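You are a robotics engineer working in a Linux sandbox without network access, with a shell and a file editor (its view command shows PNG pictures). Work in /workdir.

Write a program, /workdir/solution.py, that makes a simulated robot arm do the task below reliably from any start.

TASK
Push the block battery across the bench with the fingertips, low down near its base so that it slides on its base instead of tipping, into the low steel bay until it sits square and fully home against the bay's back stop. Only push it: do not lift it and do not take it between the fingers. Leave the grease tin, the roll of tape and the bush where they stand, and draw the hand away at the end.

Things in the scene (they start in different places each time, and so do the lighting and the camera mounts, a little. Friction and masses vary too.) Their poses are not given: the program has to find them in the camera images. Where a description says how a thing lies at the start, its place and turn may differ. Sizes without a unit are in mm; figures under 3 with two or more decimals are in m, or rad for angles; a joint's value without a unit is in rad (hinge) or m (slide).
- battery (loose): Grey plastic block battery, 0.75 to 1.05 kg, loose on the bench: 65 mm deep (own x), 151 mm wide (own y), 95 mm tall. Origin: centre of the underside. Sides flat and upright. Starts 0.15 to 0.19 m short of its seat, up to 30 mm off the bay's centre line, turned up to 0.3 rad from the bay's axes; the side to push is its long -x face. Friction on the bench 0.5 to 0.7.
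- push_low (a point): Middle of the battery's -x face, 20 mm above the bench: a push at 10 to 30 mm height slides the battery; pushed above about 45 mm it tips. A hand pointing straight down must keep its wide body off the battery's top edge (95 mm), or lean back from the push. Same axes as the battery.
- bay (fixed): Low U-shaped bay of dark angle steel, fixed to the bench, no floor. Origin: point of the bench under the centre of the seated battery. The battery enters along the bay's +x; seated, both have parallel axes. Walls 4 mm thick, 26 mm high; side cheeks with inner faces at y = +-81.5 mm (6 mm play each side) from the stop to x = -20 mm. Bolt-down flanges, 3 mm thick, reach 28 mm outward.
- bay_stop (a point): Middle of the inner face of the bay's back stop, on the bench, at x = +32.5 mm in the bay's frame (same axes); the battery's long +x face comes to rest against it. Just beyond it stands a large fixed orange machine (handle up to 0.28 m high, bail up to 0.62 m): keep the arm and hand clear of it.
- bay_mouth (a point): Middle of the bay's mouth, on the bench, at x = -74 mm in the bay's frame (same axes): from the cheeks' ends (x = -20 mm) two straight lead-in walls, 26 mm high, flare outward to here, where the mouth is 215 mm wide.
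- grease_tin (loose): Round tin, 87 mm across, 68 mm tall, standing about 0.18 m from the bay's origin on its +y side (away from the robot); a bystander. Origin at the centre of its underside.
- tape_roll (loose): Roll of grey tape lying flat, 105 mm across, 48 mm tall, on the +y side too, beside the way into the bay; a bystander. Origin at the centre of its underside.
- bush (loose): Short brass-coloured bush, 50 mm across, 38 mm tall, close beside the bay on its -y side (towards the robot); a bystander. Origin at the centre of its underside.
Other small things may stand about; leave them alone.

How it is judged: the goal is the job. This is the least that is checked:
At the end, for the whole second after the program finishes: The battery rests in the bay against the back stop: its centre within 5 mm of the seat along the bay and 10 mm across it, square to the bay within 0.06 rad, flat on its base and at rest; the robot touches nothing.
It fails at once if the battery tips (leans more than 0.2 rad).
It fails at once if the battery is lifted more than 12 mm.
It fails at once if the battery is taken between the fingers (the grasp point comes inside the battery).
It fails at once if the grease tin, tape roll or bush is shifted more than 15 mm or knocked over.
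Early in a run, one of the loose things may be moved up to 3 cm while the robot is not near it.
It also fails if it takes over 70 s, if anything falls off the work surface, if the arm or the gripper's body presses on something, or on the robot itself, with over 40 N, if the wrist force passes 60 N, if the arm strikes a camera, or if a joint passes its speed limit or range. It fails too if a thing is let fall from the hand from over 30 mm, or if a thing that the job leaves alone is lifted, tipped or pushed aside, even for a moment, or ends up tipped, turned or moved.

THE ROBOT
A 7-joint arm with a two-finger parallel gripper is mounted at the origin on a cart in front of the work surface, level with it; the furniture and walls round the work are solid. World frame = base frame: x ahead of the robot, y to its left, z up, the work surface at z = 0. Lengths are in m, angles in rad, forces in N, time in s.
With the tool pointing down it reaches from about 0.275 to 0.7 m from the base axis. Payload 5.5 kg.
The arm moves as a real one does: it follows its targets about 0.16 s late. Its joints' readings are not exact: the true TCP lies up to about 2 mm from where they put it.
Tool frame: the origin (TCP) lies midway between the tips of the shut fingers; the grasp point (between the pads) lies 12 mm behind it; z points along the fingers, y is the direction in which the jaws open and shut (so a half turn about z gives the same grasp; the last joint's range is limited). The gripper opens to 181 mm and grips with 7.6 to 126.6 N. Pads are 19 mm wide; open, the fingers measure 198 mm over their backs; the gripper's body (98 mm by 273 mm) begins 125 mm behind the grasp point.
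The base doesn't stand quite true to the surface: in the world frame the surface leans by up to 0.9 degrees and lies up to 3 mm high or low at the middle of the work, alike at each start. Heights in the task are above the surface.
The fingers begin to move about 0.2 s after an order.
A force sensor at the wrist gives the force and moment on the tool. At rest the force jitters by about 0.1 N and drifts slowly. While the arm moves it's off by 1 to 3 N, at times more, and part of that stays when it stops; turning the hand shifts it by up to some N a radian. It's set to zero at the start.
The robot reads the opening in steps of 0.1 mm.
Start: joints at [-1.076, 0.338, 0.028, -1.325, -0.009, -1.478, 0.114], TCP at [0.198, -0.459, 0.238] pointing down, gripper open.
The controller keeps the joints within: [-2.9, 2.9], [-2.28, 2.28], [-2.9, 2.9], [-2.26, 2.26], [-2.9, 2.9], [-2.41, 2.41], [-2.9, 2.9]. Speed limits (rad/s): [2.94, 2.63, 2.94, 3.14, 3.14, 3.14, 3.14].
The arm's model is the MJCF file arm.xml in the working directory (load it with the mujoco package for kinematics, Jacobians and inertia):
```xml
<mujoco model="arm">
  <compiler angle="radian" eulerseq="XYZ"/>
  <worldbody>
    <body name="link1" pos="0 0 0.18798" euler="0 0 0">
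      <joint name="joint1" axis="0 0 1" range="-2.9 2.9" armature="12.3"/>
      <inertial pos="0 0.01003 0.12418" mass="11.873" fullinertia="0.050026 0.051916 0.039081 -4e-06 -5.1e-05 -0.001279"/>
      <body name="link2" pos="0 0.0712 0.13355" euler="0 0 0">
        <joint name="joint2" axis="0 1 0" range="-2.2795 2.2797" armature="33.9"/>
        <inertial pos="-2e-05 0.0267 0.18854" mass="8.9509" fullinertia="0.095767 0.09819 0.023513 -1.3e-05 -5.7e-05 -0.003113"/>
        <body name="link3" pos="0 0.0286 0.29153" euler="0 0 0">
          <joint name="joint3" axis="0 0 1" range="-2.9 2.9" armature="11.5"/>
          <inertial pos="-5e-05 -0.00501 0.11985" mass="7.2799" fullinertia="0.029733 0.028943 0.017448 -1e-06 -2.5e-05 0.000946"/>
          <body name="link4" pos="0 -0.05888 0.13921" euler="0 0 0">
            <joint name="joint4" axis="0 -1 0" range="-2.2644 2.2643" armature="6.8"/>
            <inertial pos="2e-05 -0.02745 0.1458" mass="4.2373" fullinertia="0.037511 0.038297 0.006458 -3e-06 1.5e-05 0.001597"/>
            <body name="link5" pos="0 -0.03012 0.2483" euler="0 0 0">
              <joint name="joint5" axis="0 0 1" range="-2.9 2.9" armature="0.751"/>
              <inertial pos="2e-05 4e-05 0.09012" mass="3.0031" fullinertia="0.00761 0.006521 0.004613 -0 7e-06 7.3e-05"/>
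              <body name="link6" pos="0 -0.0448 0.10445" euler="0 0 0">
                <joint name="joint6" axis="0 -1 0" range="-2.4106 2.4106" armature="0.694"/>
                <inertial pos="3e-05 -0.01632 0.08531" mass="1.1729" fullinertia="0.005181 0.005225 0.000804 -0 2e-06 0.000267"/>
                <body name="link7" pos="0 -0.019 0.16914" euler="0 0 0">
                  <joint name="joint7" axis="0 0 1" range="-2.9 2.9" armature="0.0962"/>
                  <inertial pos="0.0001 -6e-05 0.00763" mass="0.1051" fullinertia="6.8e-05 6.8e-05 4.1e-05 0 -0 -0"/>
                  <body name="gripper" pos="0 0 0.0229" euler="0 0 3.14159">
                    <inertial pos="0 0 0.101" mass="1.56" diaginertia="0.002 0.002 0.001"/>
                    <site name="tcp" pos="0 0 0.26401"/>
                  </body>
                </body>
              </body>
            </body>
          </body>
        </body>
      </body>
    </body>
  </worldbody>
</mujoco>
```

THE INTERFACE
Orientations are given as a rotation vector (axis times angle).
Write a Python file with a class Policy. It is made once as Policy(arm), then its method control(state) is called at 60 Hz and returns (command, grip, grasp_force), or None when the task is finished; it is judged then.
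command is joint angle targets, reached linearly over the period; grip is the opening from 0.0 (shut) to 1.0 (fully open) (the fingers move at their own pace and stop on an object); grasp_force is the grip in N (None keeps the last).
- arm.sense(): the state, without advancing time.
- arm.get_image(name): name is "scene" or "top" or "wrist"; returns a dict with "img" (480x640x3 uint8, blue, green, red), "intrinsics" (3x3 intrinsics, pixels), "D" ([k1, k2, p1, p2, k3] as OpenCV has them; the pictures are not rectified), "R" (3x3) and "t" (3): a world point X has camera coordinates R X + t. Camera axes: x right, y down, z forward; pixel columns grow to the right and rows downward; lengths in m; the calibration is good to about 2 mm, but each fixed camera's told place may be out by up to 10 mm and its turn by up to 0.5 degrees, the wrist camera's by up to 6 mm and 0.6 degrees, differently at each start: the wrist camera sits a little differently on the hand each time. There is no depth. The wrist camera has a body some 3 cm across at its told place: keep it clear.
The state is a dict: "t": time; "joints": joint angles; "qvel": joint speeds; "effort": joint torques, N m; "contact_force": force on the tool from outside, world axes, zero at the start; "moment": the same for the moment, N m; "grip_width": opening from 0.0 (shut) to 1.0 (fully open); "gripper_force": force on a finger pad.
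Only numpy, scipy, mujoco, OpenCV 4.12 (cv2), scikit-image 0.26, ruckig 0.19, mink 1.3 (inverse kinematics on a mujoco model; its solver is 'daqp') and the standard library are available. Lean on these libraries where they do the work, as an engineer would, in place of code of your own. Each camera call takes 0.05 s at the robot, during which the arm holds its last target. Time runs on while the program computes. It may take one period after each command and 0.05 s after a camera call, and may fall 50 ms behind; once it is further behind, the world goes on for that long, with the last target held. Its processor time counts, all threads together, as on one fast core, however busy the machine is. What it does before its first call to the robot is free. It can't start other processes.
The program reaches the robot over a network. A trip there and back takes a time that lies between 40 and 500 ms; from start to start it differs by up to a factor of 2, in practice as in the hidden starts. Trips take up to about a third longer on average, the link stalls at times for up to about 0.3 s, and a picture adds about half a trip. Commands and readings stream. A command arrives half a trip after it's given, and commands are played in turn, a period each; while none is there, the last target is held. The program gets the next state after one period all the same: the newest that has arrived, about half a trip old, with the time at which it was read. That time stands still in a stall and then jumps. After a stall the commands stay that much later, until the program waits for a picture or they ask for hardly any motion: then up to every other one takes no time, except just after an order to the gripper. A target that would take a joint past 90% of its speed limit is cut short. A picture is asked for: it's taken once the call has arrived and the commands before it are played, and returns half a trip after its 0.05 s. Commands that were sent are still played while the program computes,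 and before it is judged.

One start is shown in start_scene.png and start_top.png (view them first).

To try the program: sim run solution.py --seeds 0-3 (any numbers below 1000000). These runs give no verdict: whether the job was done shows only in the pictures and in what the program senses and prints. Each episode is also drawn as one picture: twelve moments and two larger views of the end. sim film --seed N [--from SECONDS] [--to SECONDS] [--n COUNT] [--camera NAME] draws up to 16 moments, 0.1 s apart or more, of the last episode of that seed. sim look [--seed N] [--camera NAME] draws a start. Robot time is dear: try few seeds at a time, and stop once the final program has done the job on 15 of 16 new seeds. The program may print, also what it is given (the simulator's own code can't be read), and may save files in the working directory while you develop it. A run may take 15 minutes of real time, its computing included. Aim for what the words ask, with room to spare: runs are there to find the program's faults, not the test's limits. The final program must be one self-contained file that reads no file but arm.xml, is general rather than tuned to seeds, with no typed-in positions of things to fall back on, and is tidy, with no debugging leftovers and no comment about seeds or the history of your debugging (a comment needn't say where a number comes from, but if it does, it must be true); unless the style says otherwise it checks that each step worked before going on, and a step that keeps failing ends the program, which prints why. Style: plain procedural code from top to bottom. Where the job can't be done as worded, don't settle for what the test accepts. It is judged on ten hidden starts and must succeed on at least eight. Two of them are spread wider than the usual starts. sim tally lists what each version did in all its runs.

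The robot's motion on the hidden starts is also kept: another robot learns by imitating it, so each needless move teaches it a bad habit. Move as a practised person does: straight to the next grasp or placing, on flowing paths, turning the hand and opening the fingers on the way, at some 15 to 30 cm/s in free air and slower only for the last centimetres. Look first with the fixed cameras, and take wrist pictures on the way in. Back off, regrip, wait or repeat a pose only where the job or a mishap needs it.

View /workdir/start_scene.png

View /workdir/start_top.png

```bash
cd /workdir; ls -la; sim --help; sim run --help; sim look --help; nproc
```

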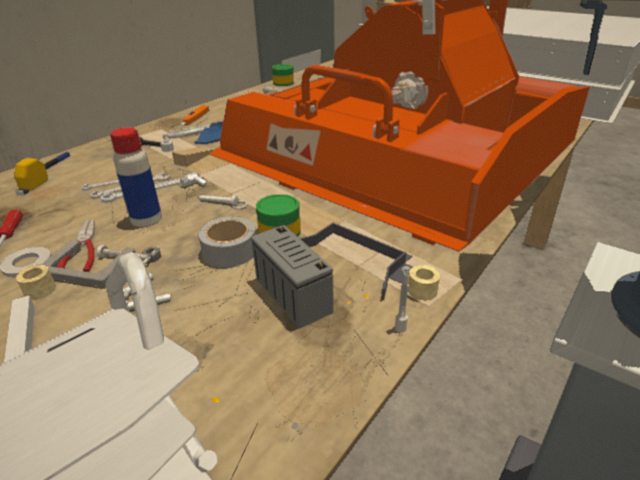

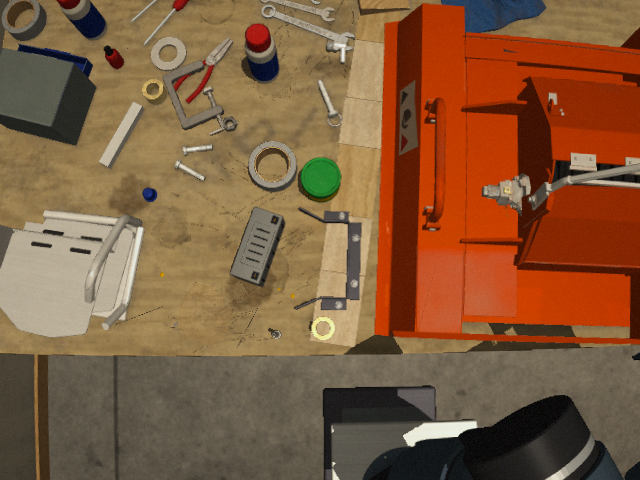

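```text
total 952
drwxr-xr-x  3 agent agent   4096 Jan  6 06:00 .
drwxr-xr-x 23 root  root    4096 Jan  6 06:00 ..
-rw-r--r--  1 agent agent   2426 Jan  1  1970 arm.xml
drwxr-xr-x  2 agent agent   4096 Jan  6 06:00 pics
-rw-r--r--  1 agent agent 459471 Jan  1  1970 start_scene.png
-rw-r--r--  1 agent agent 494354 Jan  1  1970 start_top.png
usage: sim [-h] {run,look,film,tally} ...

positional arguments:
  {run,look,film,tally}

options:
  -h, --help            show this help message and exit
usage: sim run [-h] [--seeds SEEDS] [--film] program

positional arguments:
  program

options:
  -h, --help     show this help message and exit
  --seeds SEEDS
  --film
usage: sim look [-h] [--seed SEED] [--camera CAMERA]

options:
  -h, --help       show this help message and exit
  --seed SEED
  --camera CAMERA
4
```

```bash
cd /workdir; for s in 1 2 3; do sim look --seed $s --camera top; done; sim look --seed 1 --camera wrist; ls pics
mkdir -p data
cat > probe.py <<'E'
import numpy as np, pickle, time, os
class Policy:
    def __init__(s, arm):
        s.arm=arm
        st=arm.sense(); print(st)
        d={}
        for n in ("top","scene","wrist"):
            d[n]=arm.get_image(n); print(n, arm.sense()['t'], {k:v for k,v in d[n].items() if k!='img'})
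        d['st']=st
        i=len(os.listdir('/workdir/data'))
        pickle.dump(d,open('/workdir/data/p%d_%d.pkl'%(i,os.getpid()),'wb'))
    def control(s,st): return None
E
sim run probe.py --seeds 0-1; ls data
```

```text
picture: /workdir/pics/look_1.png
picture: /workdir/pics/look_2.png
picture: /workdir/pics/look_3.png
picture: /workdir/pics/look_4.png
look_1.png
look_2.png
look_3.png
look_4.png
seed 0: ran (1.87 s)
  peaks (forces smoothed over 0.04 s; joint_speed as a share of its limit): {'wrist_N': 0.03, 'joint_speed': 0.0}
  printed:
    {'t': 0.0, 'joints': array([-1.07620731,  0.33867389,  0.02811661, -1.32553268, -0.00919916,
           -1.47853021,  0.11412483]), 'qvel': array([-0.00110724, -0.00050919, -0.00088994,  0.0003436 ,  0.00050279,
            0.00138313,  0.00032554]), 'effort': array([-5.42721466e-01, -5.56316629e+01, -3.71416457e+00,  2.56522952e+01,
           -1.82584395e+00, -6.12532741e-02,  4.32840123e-03]), 'contact_force': array([0., 0., 0.]), 'moment': array([-0.00214796, -0.00138938, -0.00323088]), 'gripper_force': 0.0, 'grip_width': 1.000331785003318}
    top 0.1333 {'intrinsics': array([[657.6355839 ,   0.        , 326.14178304],
           [  0.        , 657.6355839 , 244.84961095],
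           [  0.        ,   0.        ,   1.        ]]), 'D': array([-0.20740337,  0.        ,  0.        ,  0.        ,  0.        ]), 'R': array([[-2.34706928e-04, -9.99997730e-01,  2.11775134e-03],
           [-9.88308418e-01, -9.09264839e-05, -1.52467905e-01],
           [ 1.52467752e-01, -2.12877675e-03, -9.88306153e-01]]), 't': array([0.18106466, 0.55633346, 1.34690819])}
    scene 0.3583 {'intrinsics': array([[467.35555524,   0.        , 327.20979386],
           [  0.        , 467.35555524, 235.8074305 ],
           [  0.        ,   0.        ,   1.        ]]), 'D': array([-0.01409771,  0.        ,  0.        ,  0.        ,  0.        ]), 'R': array([[-0.84465023, -0.53429884, -0.03302637],
           [-0.26308019,  0.46803974, -0.8436395 ],
           [ 0.46621326, -0.70389171, -0.53589332]]), 't': array([0.51967698, 0.10197375, 0.7189013 ])}
    wrist 0.5333 {'intrinsics': array([[527.66858117,   0.        , 316.77093948],
           [  0.        , 527.66858117, 246.0436142 ],
           [  0.        ,   0.        ,   1.        ]]), 'D': array([-0.15265763,  0.        ,  0.        ,  0.        ,  0.        ]), 'R': array([[-9.17925694e-01, -3.96752258e-01, -2.55231016e-04],
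           [-3.89192764e-01,  9.00310701e-01,  1.94857984e-01],
           [-7.70805579e-02,  1.78964484e-01, -9.80831434e-01]]), 't': array([0.02575155, 0.46457833, 0.58497644])}
seed 1: ran (2.13 s)
  peaks (forces smoothed over 0.04 s; joint_speed as a share of its limit): {'wrist_N': 0.03, 'joint_speed': 0.0}
  printed:
    {'t': 0.0, 'joints': array([-1.07619136,  0.33868852,  0.02809436, -1.32554856, -0.00919465,
           -1.47848801,  0.11409329]), 'qvel': array([-9.35247605e-04, -7.23758698e-05,  1.35409146e-03,  1.36112118e-03,
            6.50437575e-04,  4.90335709e-04,  6.62514016e-04]), 'effort': array([-5.42067721e-01, -5.56267984e+01, -3.71182603e+00,  2.56580859e+01,
           -1.82151072e+00, -5.93849701e-02,  4.25223644e-03]), 'contact_force': array([0., 0., 0.]), 'moment': array([ 0.00318826, -0.0072946 ,  0.00215818]), 'gripper_force': 0.0, 'grip_width': 1.000331785003318}
    top 0.2083 {'intrinsics': array([[657.6355839 ,   0.        , 326.14178304],
           [  0.        , 657.6355839 , 244.84961095],
           [  0.        ,   0.        ,   1.        ]]), 'D': array([-0.20740337,  0.        ,  0.        ,  0.        ,  0.        ]), 'R': array([[-0.01906586, -0.99981717,  0.0014537 ],
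           [-0.99136888,  0.01871609, -0.1297592 ],
           [ 0.12970827, -0.00391512, -0.99154447]]), 't': array([0.17919099, 0.51592854, 1.35262323])}
    scene 0.4417 {'intrinsics': array([[467.35555524,   0.        , 327.20979386],
           [  0.        , 467.35555524, 235.8074305 ],
           [  0.        ,   0.        ,   1.        ]]), 'D': array([-0.01409771,  0.        ,  0.        ,  0.        ,  0.        ]), 'R': array([[-0.81429509, -0.58020598, -0.01686764],
           [-0.30097392,  0.4468956 , -0.84243636],
           [ 0.49632469, -0.68091508, -0.53853176]]), 't': array([0.5675233 , 0.11777012, 0.70326974])}
    wrist 0.7083 {'intrinsics': array([[527.66858117,   0.        , 316.77093948],
           [  0.        , 527.66858117, 246.0436142 ],
           [  0.        ,   0.        ,   1.        ]]), 'D': array([-0.15265763,  0.        ,  0.        ,  0.        ,  0.        ]), 'R': array([[-9.17925719e-01, -3.96752202e-01, -2.55255990e-04],
           [-3.89192715e-01,  9.00310729e-01,  1.94857952e-01],
           [-7.70805116e-02,  1.78964469e-01, -9.80831440e-01]]), 't': array([0.02574414, 0.46457571, 0.58498361])}
2 run
p0_970.pkl
p1_968.pkl
```

```bash
cd /workdir; for s in 4 5 6 7 8 9; do sim look --seed $s --camera top; done; python -c "
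import cv2,numpy as np
im=[cv2.imread('pics/look_%d.png'%i) for i in (1,2,3,5,6,7,8,9,10)]
print(im[0].shape)
cv2.imwrite('m.png',np.vstack([np.hstack(im[i:i+3]) for i in (0,3,6)]))"
```

View /workdir/m.png

View /workdir/pics/look_4.png

```text
picture: /workdir/pics/look_5.png
picture: /workdir/pics/look_6.png
picture: /workdir/pics/look_7.png
picture: /workdir/pics/look_8.png
picture: /workdir/pics/look_9.png
picture: /workdir/pics/look_10.png
(480, 640, 3)
```

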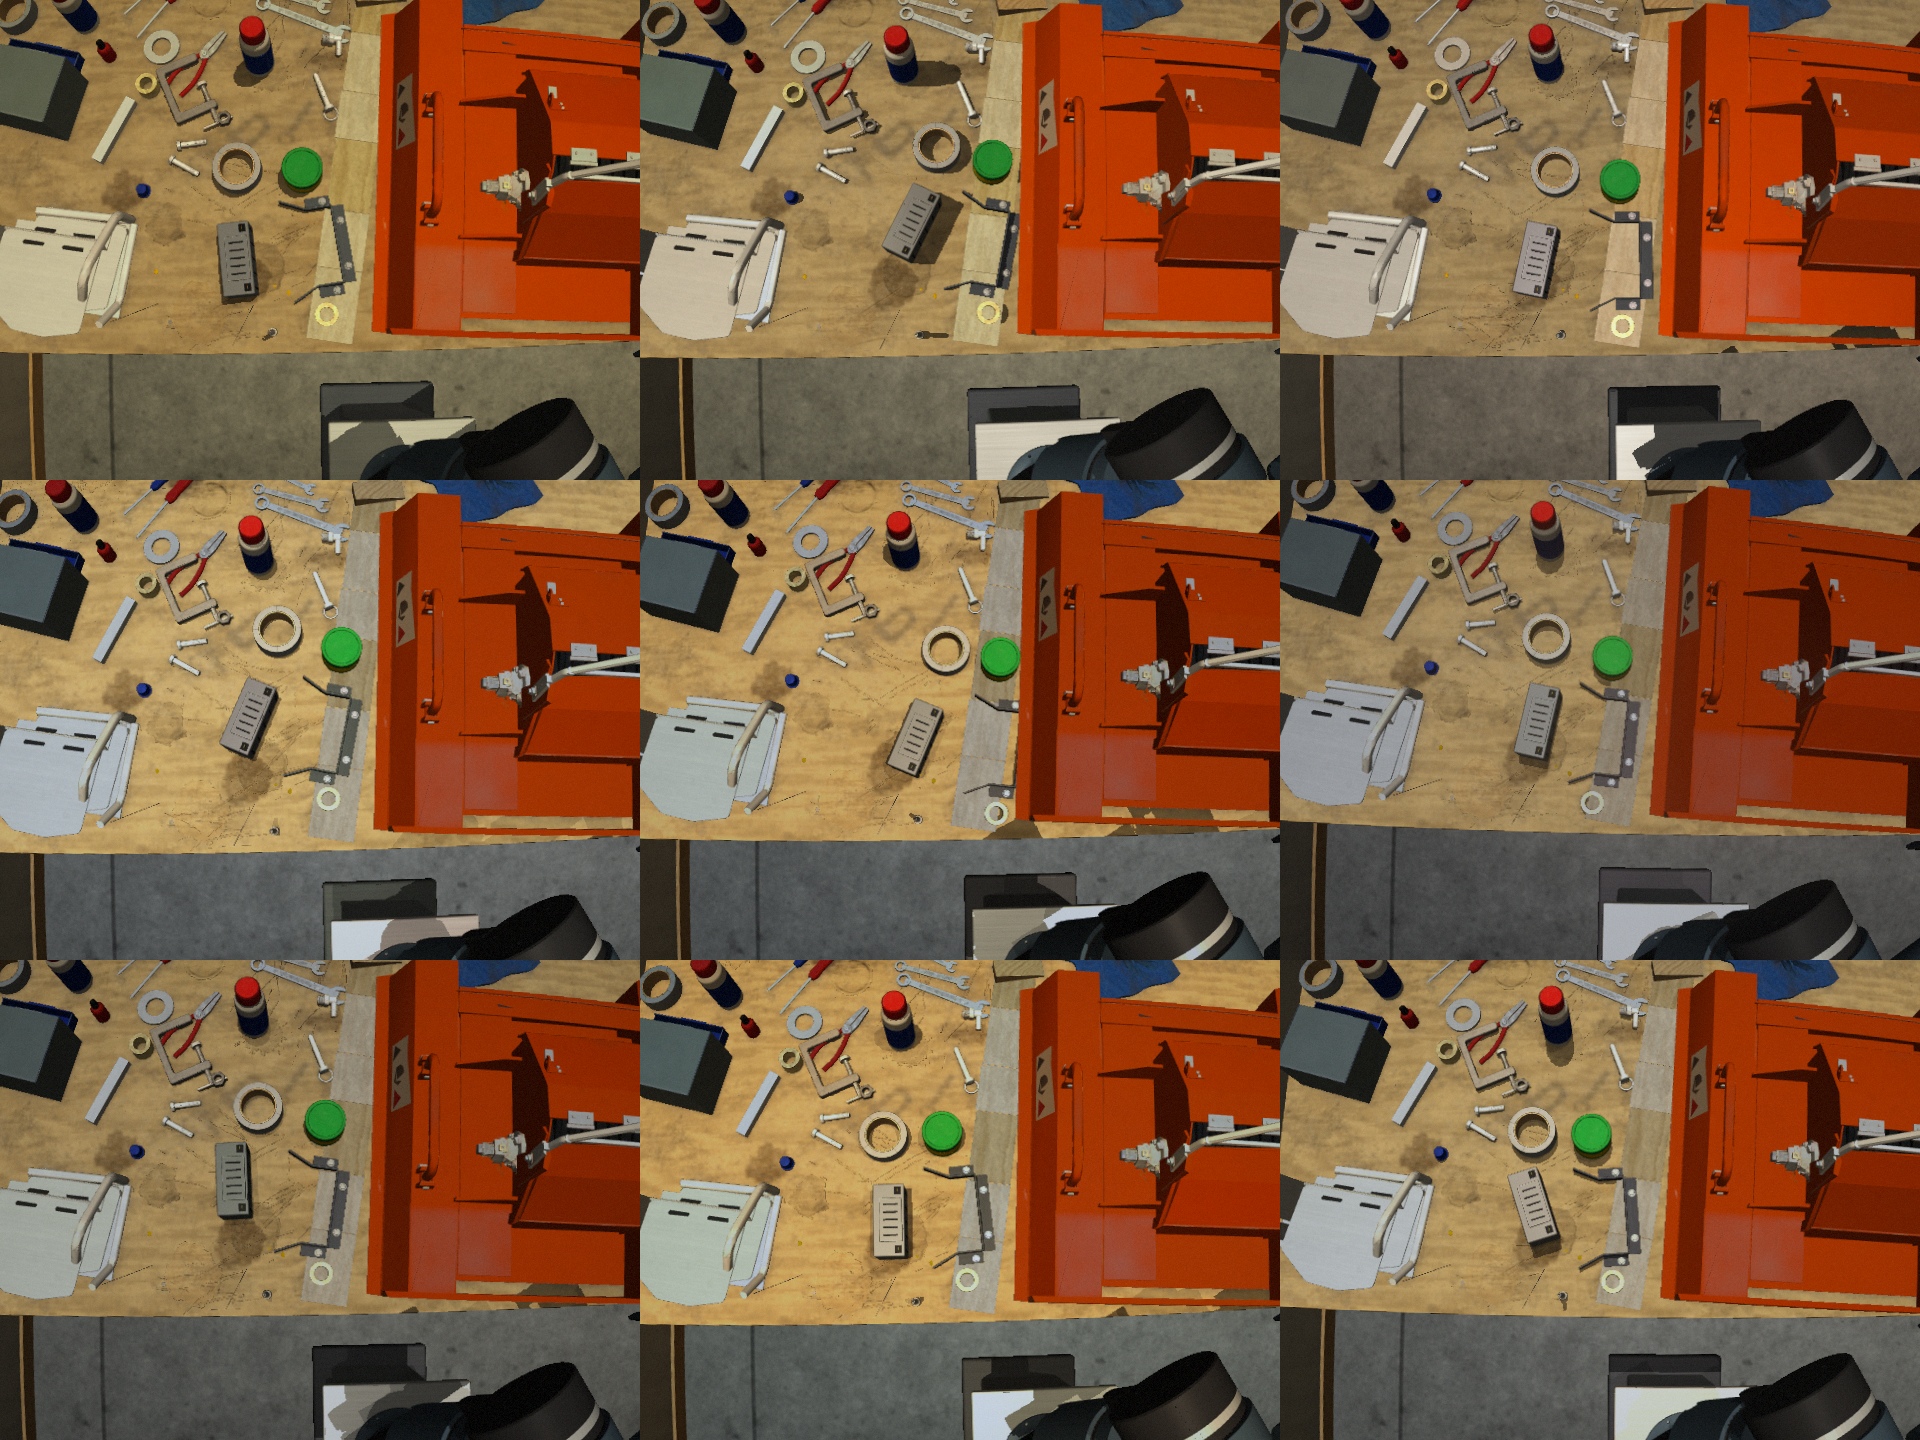

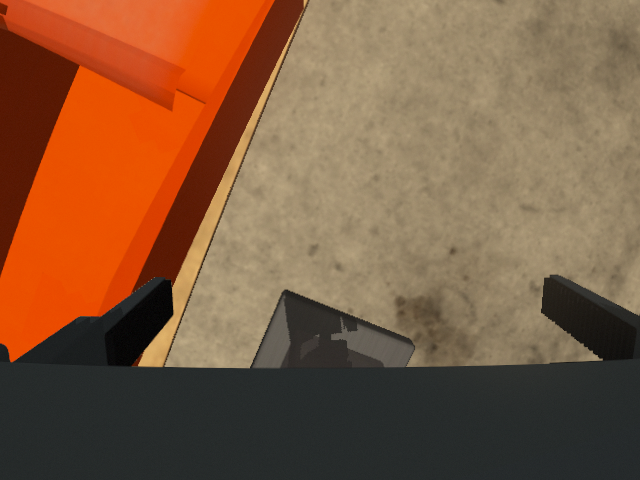

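```bash
cd /workdir; cat > geo.py <<'E'
import pickle,glob,cv2,numpy as np,mujoco
np.set_printoptions(precision=4,suppress=True)
def proj(c,P):
    X=P@c['R'].T+c['t']; x=X[...,:2]/X[...,2:]; r2=(x**2).sum(-1,keepdims=True)
    K=c['intrinsics']; return x*(1+c['D'][0]*r2)*K[0,0]+K[:2,2]
def ortho(c,z,x0=.25,x1=.8,y0=0,y1=.65,res=.0007):
    X,Y=np.meshgrid(np.arange(x1,x0,-res),np.arange(y1,y0,-res),indexing='ij')
    uv=proj(c,np.stack([X,Y,X*0+z],-1)).astype('f4')
    return cv2.remap(c['img'],uv[...,0],uv[...,1],cv2.INTER_CUBIC)
if __name__=='__main__':
  m=mujoco.MjModel.from_xml_path('arm.xml');dd=mujoco.MjData(m)
  ims=[]
  for f in sorted(glob.glob('data/p*')):
    d=pickle.load(open(f,'rb'))
    for n in('top','scene','wrist'): print(n,-d[n]['R'].T@d[n]['t'])
    dd.qpos[:]=d['st']['joints'];mujoco.mj_forward(m,dd);R=dd.site_xmat[0].reshape(3,3);p=dd.site_xpos[0]
    print(p,R,R.T@(-d['wrist']['R'].T@d['wrist']['t']-p),d['wrist']['R']@R,dd.xpos,sep='\n')
    ims.append(np.hstack([ortho(d['top'],0.0),ortho(d['scene'],0.0)]))
  cv2.imwrite('m.png',np.vstack(ims))
  cv2.imwrite('m2.png',np.vstack([np.hstack([cv2.resize(pickle.load(open(f,'rb'))[n]['img'][170:370,200:470],None,fx=3.5,fy=3.5,interpolation=cv2.INTER_CUBIC) for n in('top','scene')]) for f in sorted(glob.glob('data/p*'))]))
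E
python geo.py
```

View /workdir/m.png

View /workdir/m2.png

```text
top [0.3394 0.1748 1.4079]
scene [0.1485 0.7555 0.4875]
wrist [ 0.2495 -0.5127  0.4833]
[ 0.1982 -0.4587  0.238 ]
[[ 0.3967 -0.918  -0.0003]
 [-0.918  -0.3967  0.001 ]
 [-0.001  -0.0001 -1.    ]]
[ 0.0697 -0.0257 -0.2453]
[[ 0.0001  1.      0.0002]
 [-0.981   0.0001 -0.1939]
 [-0.1939 -0.0002  0.981 ]]
[[ 0.      0.      0.    ]
 [ 0.      0.      0.188 ]
 [ 0.0627  0.0338  0.3215]
 [ 0.1338 -0.0379  0.5965]
 [ 0.1047 -0.1079  0.7273]
 [ 0.2019 -0.3372  0.7038]
 [ 0.2149 -0.4497  0.6941]
 [ 0.1983 -0.459   0.5249]
 [ 0.1983 -0.459   0.502 ]]
top [0.3445 0.184  1.4156]
scene [0.1306 0.736  0.4884]
wrist [ 0.2495 -0.5127  0.4832]
[ 0.1982 -0.4587  0.2381]
[[ 0.3966 -0.918  -0.0003]
 [-0.918  -0.3966  0.001 ]
 [-0.001  -0.0001 -1.    ]]
[ 0.0697 -0.0257 -0.2453]
[[ 0.0001  1.      0.0002]
 [-0.981   0.0002 -0.1938]
 [-0.1938 -0.0002  0.981 ]]
[[ 0.      0.      0.    ]
 [ 0.      0.      0.188 ]
 [ 0.0627  0.0338  0.3215]
 [ 0.1338 -0.0379  0.5965]
 [ 0.1047 -0.1079  0.7273]
 [ 0.2018 -0.3372  0.7038]
 [ 0.2149 -0.4497  0.6941]
 [ 0.1983 -0.459   0.525 ]
 [ 0.1983 -0.459   0.5021]]
```

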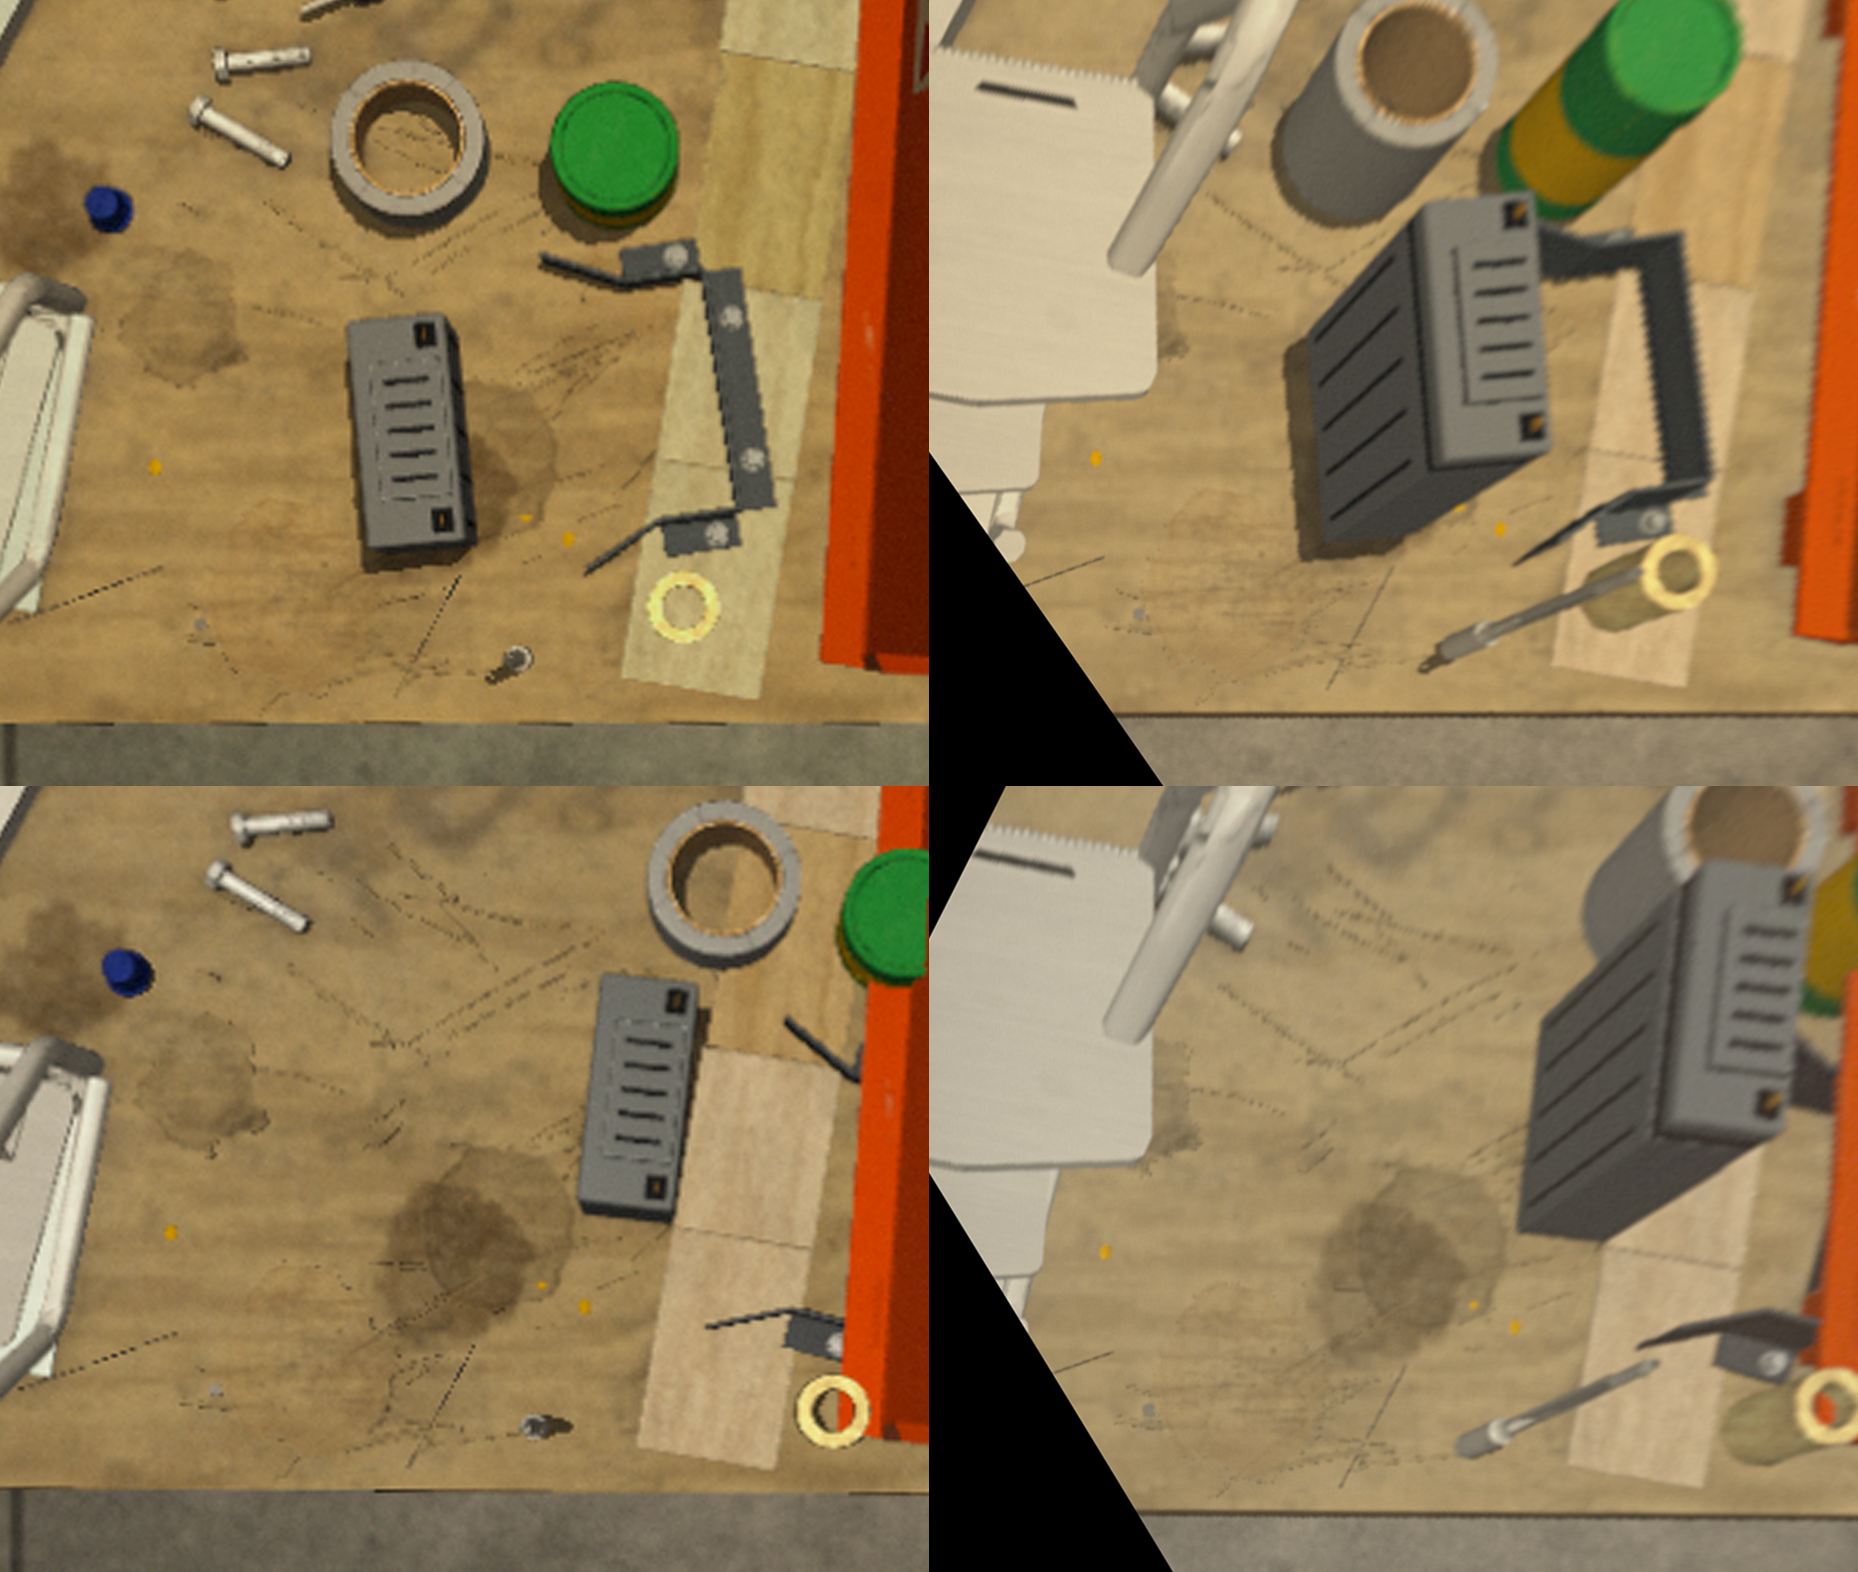

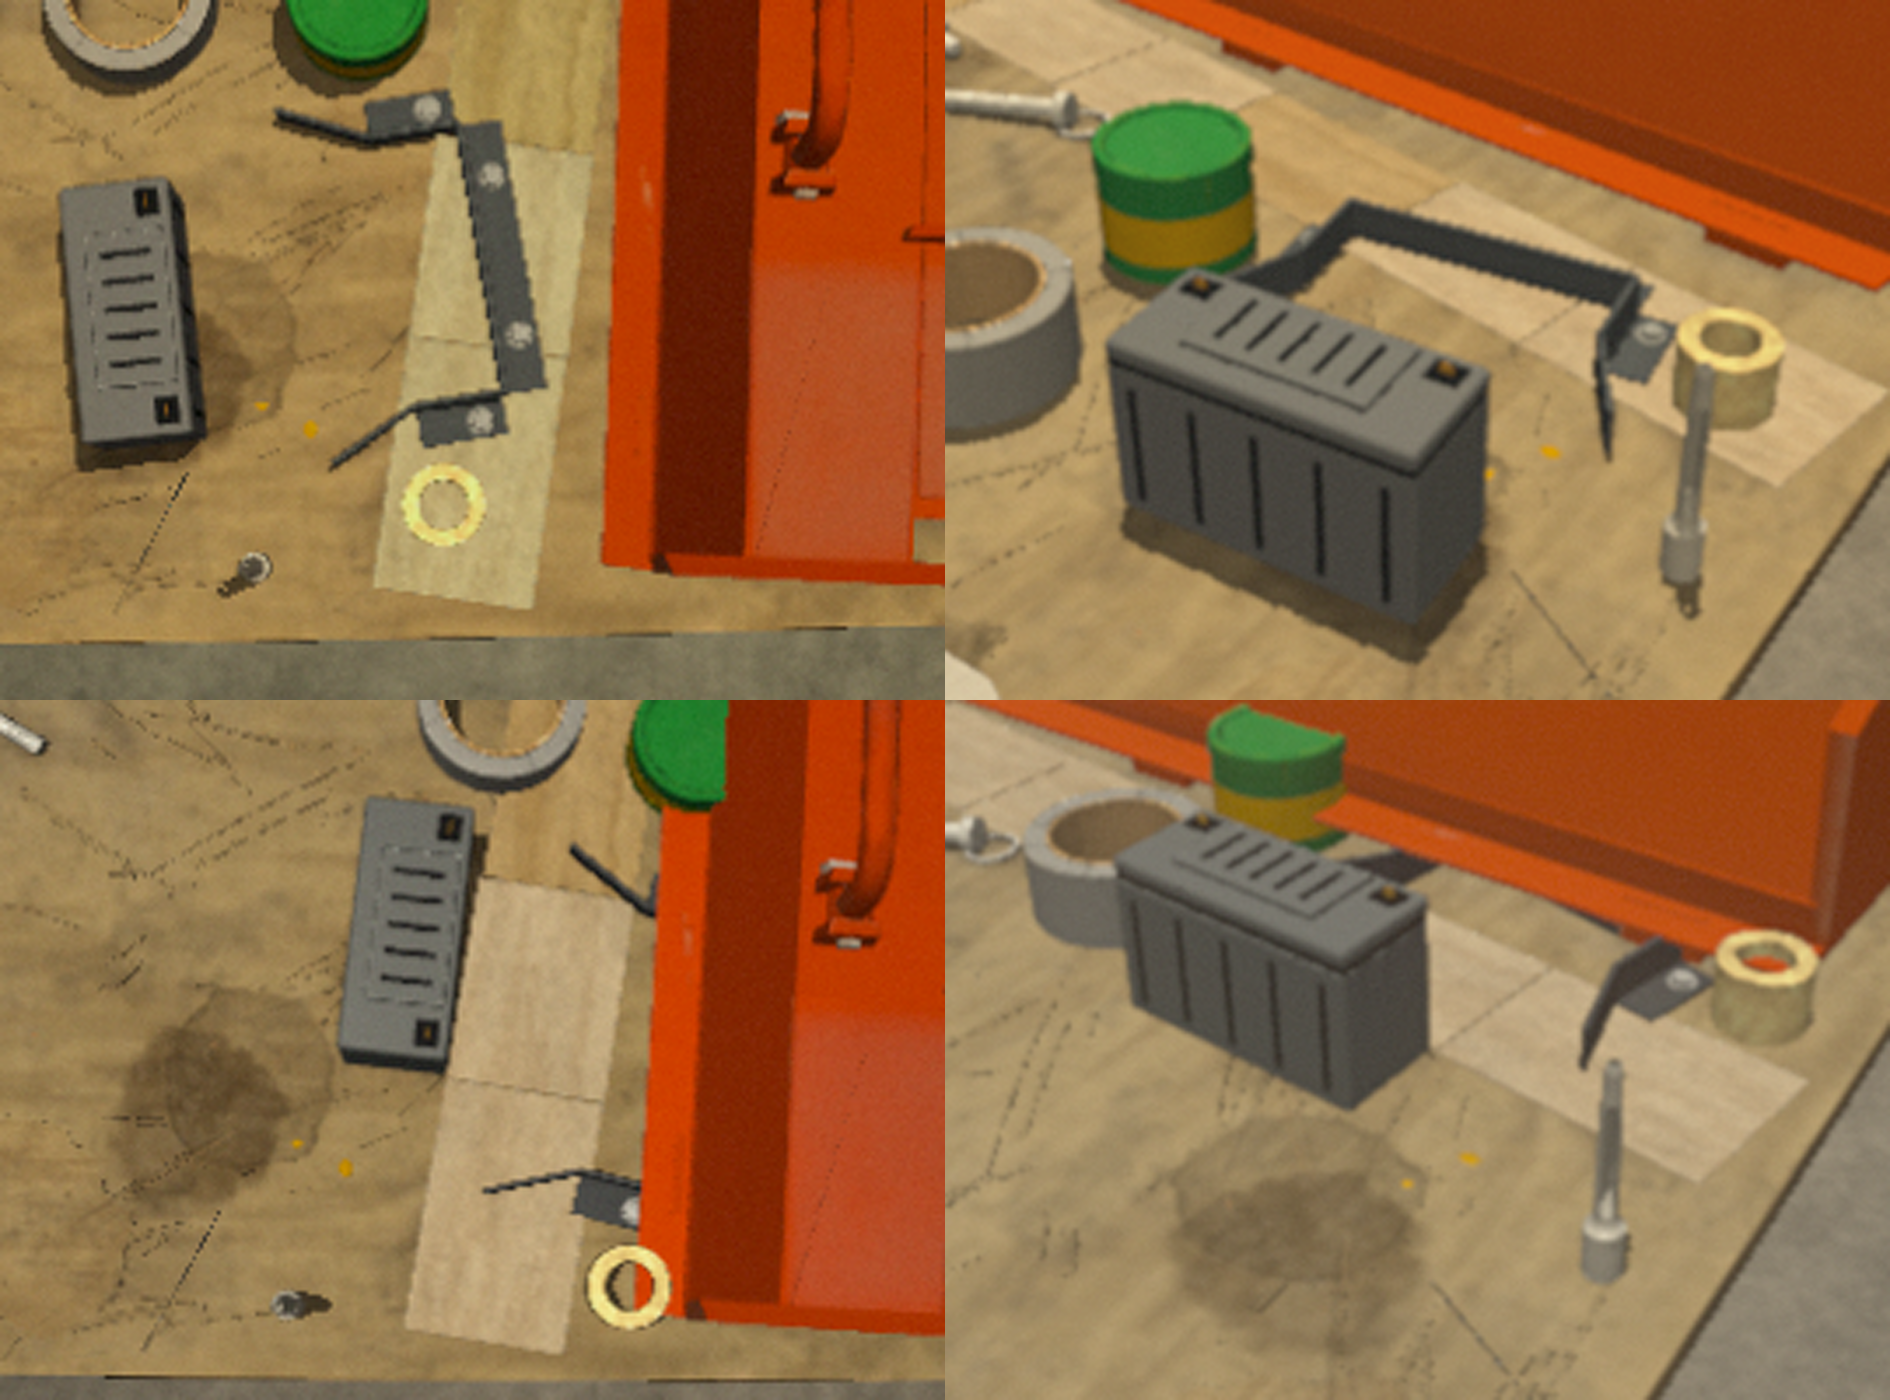

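```bash
cd /workdir; for s in $(seq 10 39); do sim look --seed $s --camera top >/dev/null; done; python -c "
import cv2,numpy as np
im=[cv2.putText(cv2.imread('pics/look_%d.png'%(i+1))[100:380,120:440].copy(),str(i),(5,20),0,.7,(0,0,255),2) for i in range(10,40)]
cv2.imwrite('m.png',np.vstack([np.hstack(im[i:i+6]) for i in range(0,30,6)]))"
```

View /workdir/m.png

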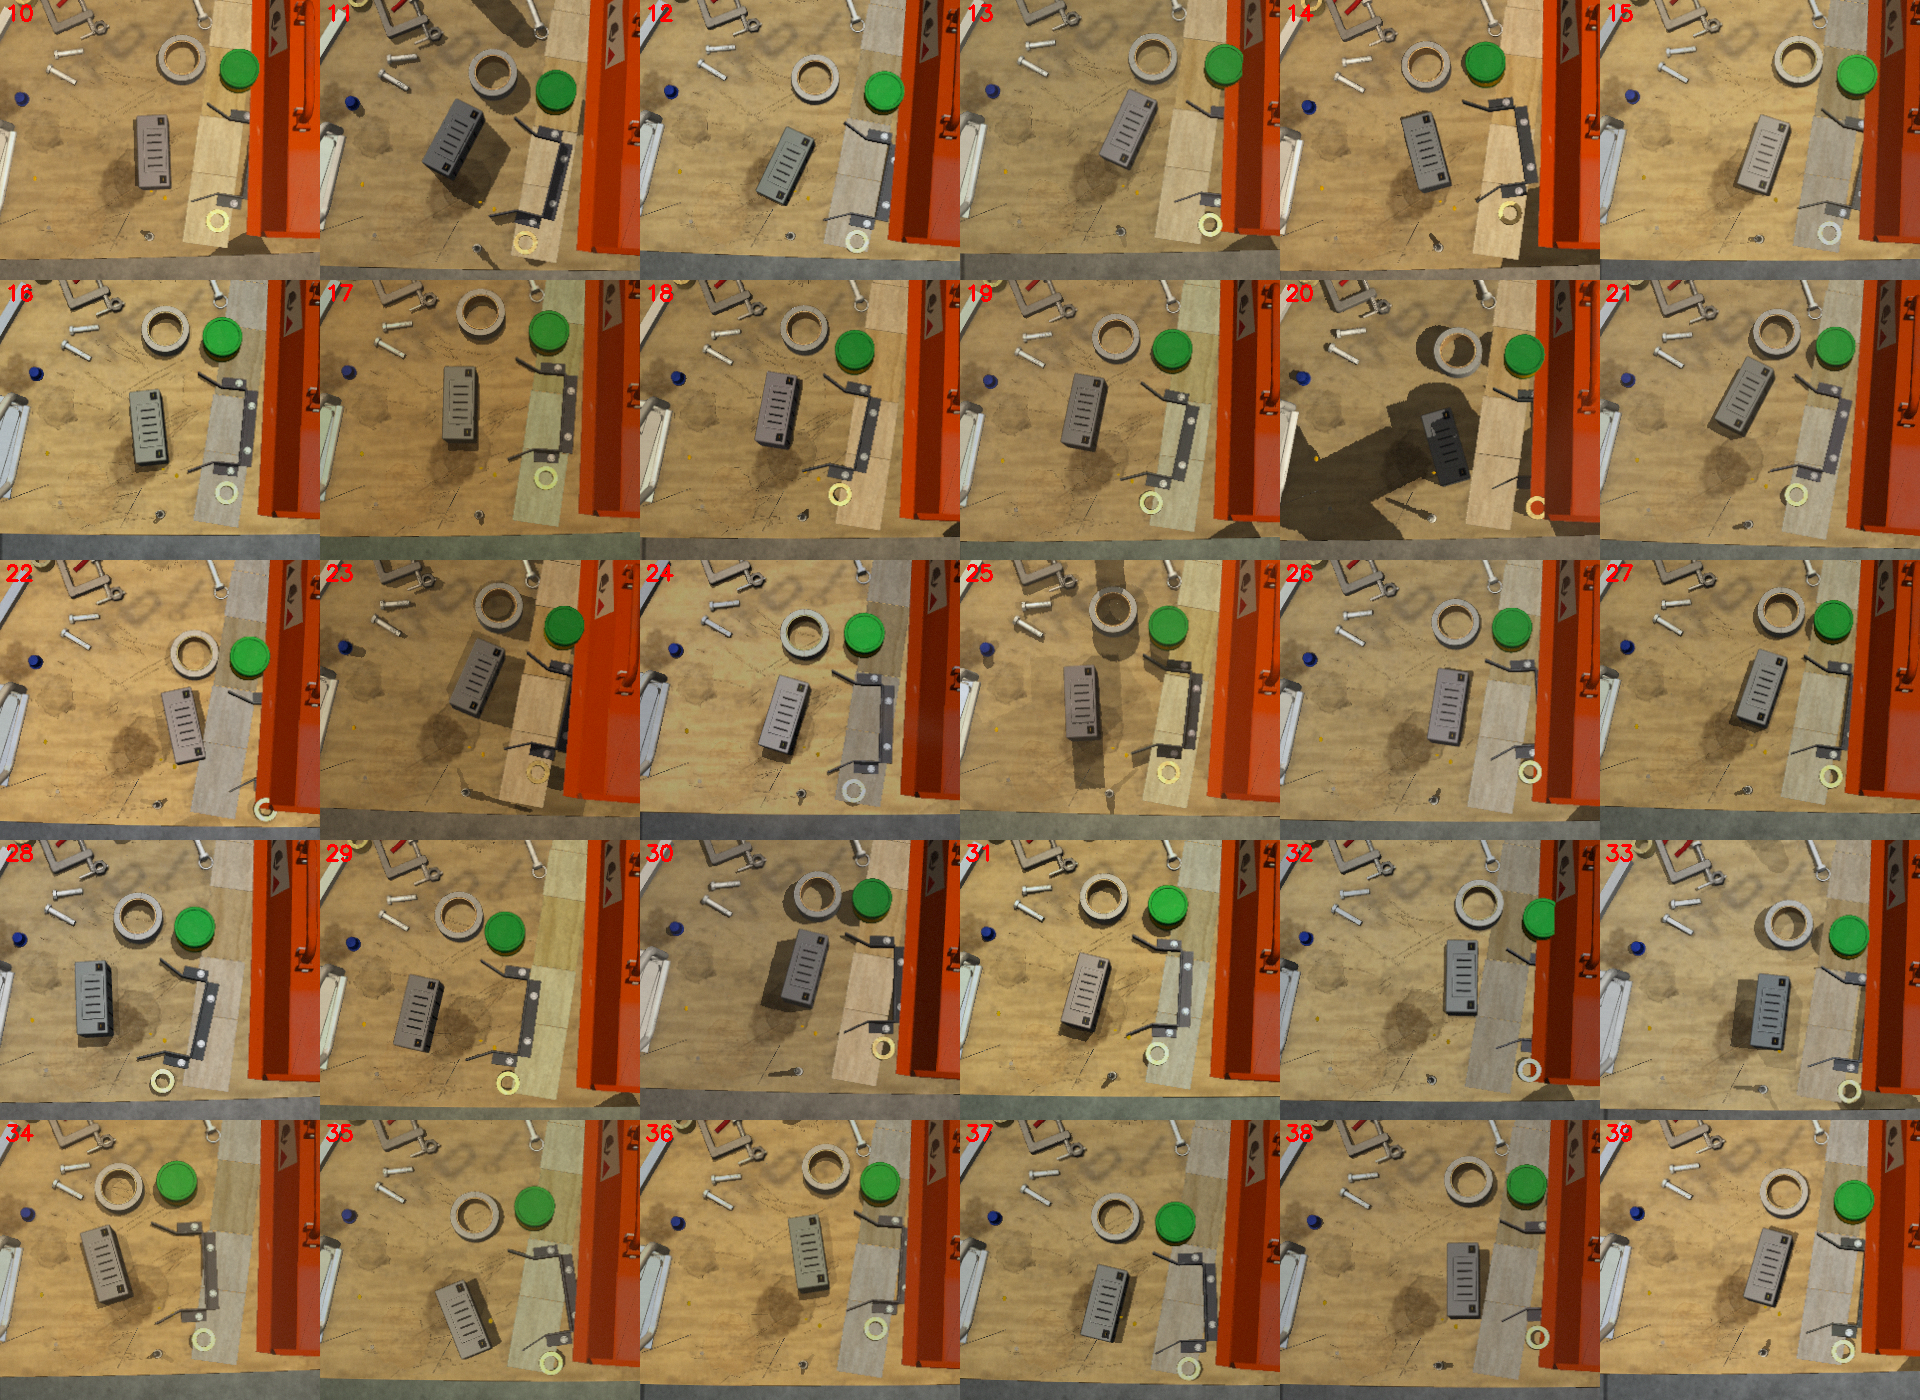

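```bash
cd /workdir; cat > t1.py <<'E'
from geo import *
import time
def flat(c,z,pose,half,res):
    X,Y=np.meshgrid(np.arange(-half[0],half[0]+res/2,res),np.arange(-half[1],half[1]+res/2,res),indexing='ij')
    co,s=np.cos(pose[2]),np.sin(pose[2])
    uv=proj(c,np.stack([pose[0]+co*X-s*Y,pose[1]+s*X+co*Y,X*0+z],-1)).astype('f4')
    return cv2.remap(c['img'],uv[...,0],uv[...,1],cv2.INTER_LINEAR)
def lid(a,res):
    g=np.arange(-.09,.09+res/2,res);X,Y=np.meshgrid(g,g,indexing='ij')
    x=np.cos(a)*X+np.sin(a)*Y;y=-np.sin(a)*X+np.cos(a)*Y
    d=((abs(x)<.015)&(abs(y)<.036)&(abs((y+.008)%.016-.008)<.0017))|((abs(x-.018)<.007)&(abs(abs(y)-.061)<.007))
    return d.astype('f4'),((abs(x)<.03)&(abs(y)<.073)).astype('f4')
def find(c,res=.002):
    im=flat(c,.095,(.5,.25,0),(.26,.34),res).astype('f4')
    g=np.log(im.mean(2)+8);g=np.clip(cv2.GaussianBlur(g,(0,0),3)-g,-.3,.3)
    best=[]
    for a in -np.pi/2+np.arange(-.8,.81,.08):
        d,m=lid(a,res); d=cv2.GaussianBlur(d,(0,0),.7);d=(d-cv2.GaussianBlur(d,(0,0),3))*m; d/=np.linalg.norm(d)
        s=cv2.filter2D(g,-1,d)/np.sqrt(cv2.filter2D(g*g,-1,m)+1)
        i,j=np.unravel_index(s.argmax(),s.shape);best.append((s.max(),.24+i*res,-.09+j*res,a))
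    return np.array(max(best))
if __name__=='__main__':
  c=pickle.load(open('data/p0_970.pkl','rb'))['top'];o=[]
  for i in range(1,41):
    if i==4: continue
    c['img']=cv2.imread('pics/look_%d.png'%i);t=time.time();b=find(c);print(i,b,time.time()-t)
    o.append(flat(c,.095,b[1:],(.05,.09),.0005))
  cv2.imwrite('m.png',np.vstack([np.hstack(o[i:i+5]) for i in range(0,35,5)]))
E
python t1.py
```

View /workdir/m.png

```text
1 [ 0.6214  0.488   0.354  -1.4908] 0.7932877540588379
2 [ 0.6305  0.564   0.28   -2.0508] 0.57881760597229
3 [ 0.5744  0.488   0.314  -1.8108] 0.7294716835021973
5 [ 0.7066  0.534   0.328  -1.9708] 0.6868915557861328
6 [ 0.5696  0.492   0.274  -1.9708] 0.6822917461395264
7 [ 0.6113  0.524   0.31   -1.8108] 0.6723120212554932
8 [ 0.5514  0.57    0.36   -1.4908] 0.6911609172821045
9 [ 0.5927  0.486   0.326  -1.5708] 0.5874977111816406
10 [ 0.5536  0.516   0.32   -1.2508] 0.5582599639892578
11 [ 0.5666  0.504   0.278  -1.5708] 0.5309624671936035
12 [ 0.6967  0.532   0.32   -2.0508] 0.6222593784332275
13 [ 0.5934  0.474   0.294  -2.0508] 0.5970442295074463
14 [ 0.6353  0.55    0.248  -1.9708] 0.5746939182281494
15 [ 0.7346  0.504   0.294  -1.3308] 0.6589300632476807
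16 [ 0.6436  0.496   0.256  -1.8908] 0.6021203994750977
17 [ 0.5782  0.514   0.288  -1.4908] 0.568549394607544
18 [ 0.6349  0.562   0.306  -1.5708] 0.6090588569641113
19 [ 0.5635  0.55    0.312  -1.7308] 0.594200611114502
20 [ 0.5552  0.546   0.338  -1.8108] 0.6454503536224365
21 [ 0.5959  0.472   0.252  -1.3308] 0.70758056640625
22 [ 0.6305  0.578   0.294  -2.0508] 0.6689012050628662
23 [ 0.624   0.474   0.216  -1.4108] 0.6082749366760254
24 [ 0.6737  0.574   0.268  -1.9708] 0.6237387657165527
25 [ 0.6599  0.496   0.296  -1.8908] 0.622445821762085
26 [ 0.5644  0.524   0.344  -1.4908] 0.7299492359161377
27 [ 0.611   0.514   0.248  -1.7308] 0.688840389251709
28 [ 0.5974  0.552   0.26   -1.8908] 0.67801833152771
29 [ 0.6056  0.492   0.402  -1.4908] 0.6820220947265625
30 [ 0.6148  0.462   0.394  -1.8108] 0.6836926937103271
31 [ 0.6164  0.552   0.252  -1.8108] 0.6999502182006836
32 [ 0.5318  0.504   0.334  -1.8108] 0.6963663101196289
33 [ 0.6236  0.532   0.218  -1.5708] 0.6322944164276123
34 [ 0.6111  0.462   0.244  -1.7308] 0.6848654747009277
35 [ 0.6223  0.52    0.378  -1.3308] 0.6119930744171143
36 [ 0.6359  0.406   0.298  -1.1708] 0.648273229598999
37 [ 0.6109  0.542   0.248  -1.4108] 0.6550467014312744
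38 [ 0.6555  0.438   0.296  -1.8108] 0.6887247562408447
39 [ 0.6701  0.486   0.218  -1.5708] 0.6721527576446533
40 [ 0.6028  0.512   0.248  -1.8908] 0.6672670841217041
```

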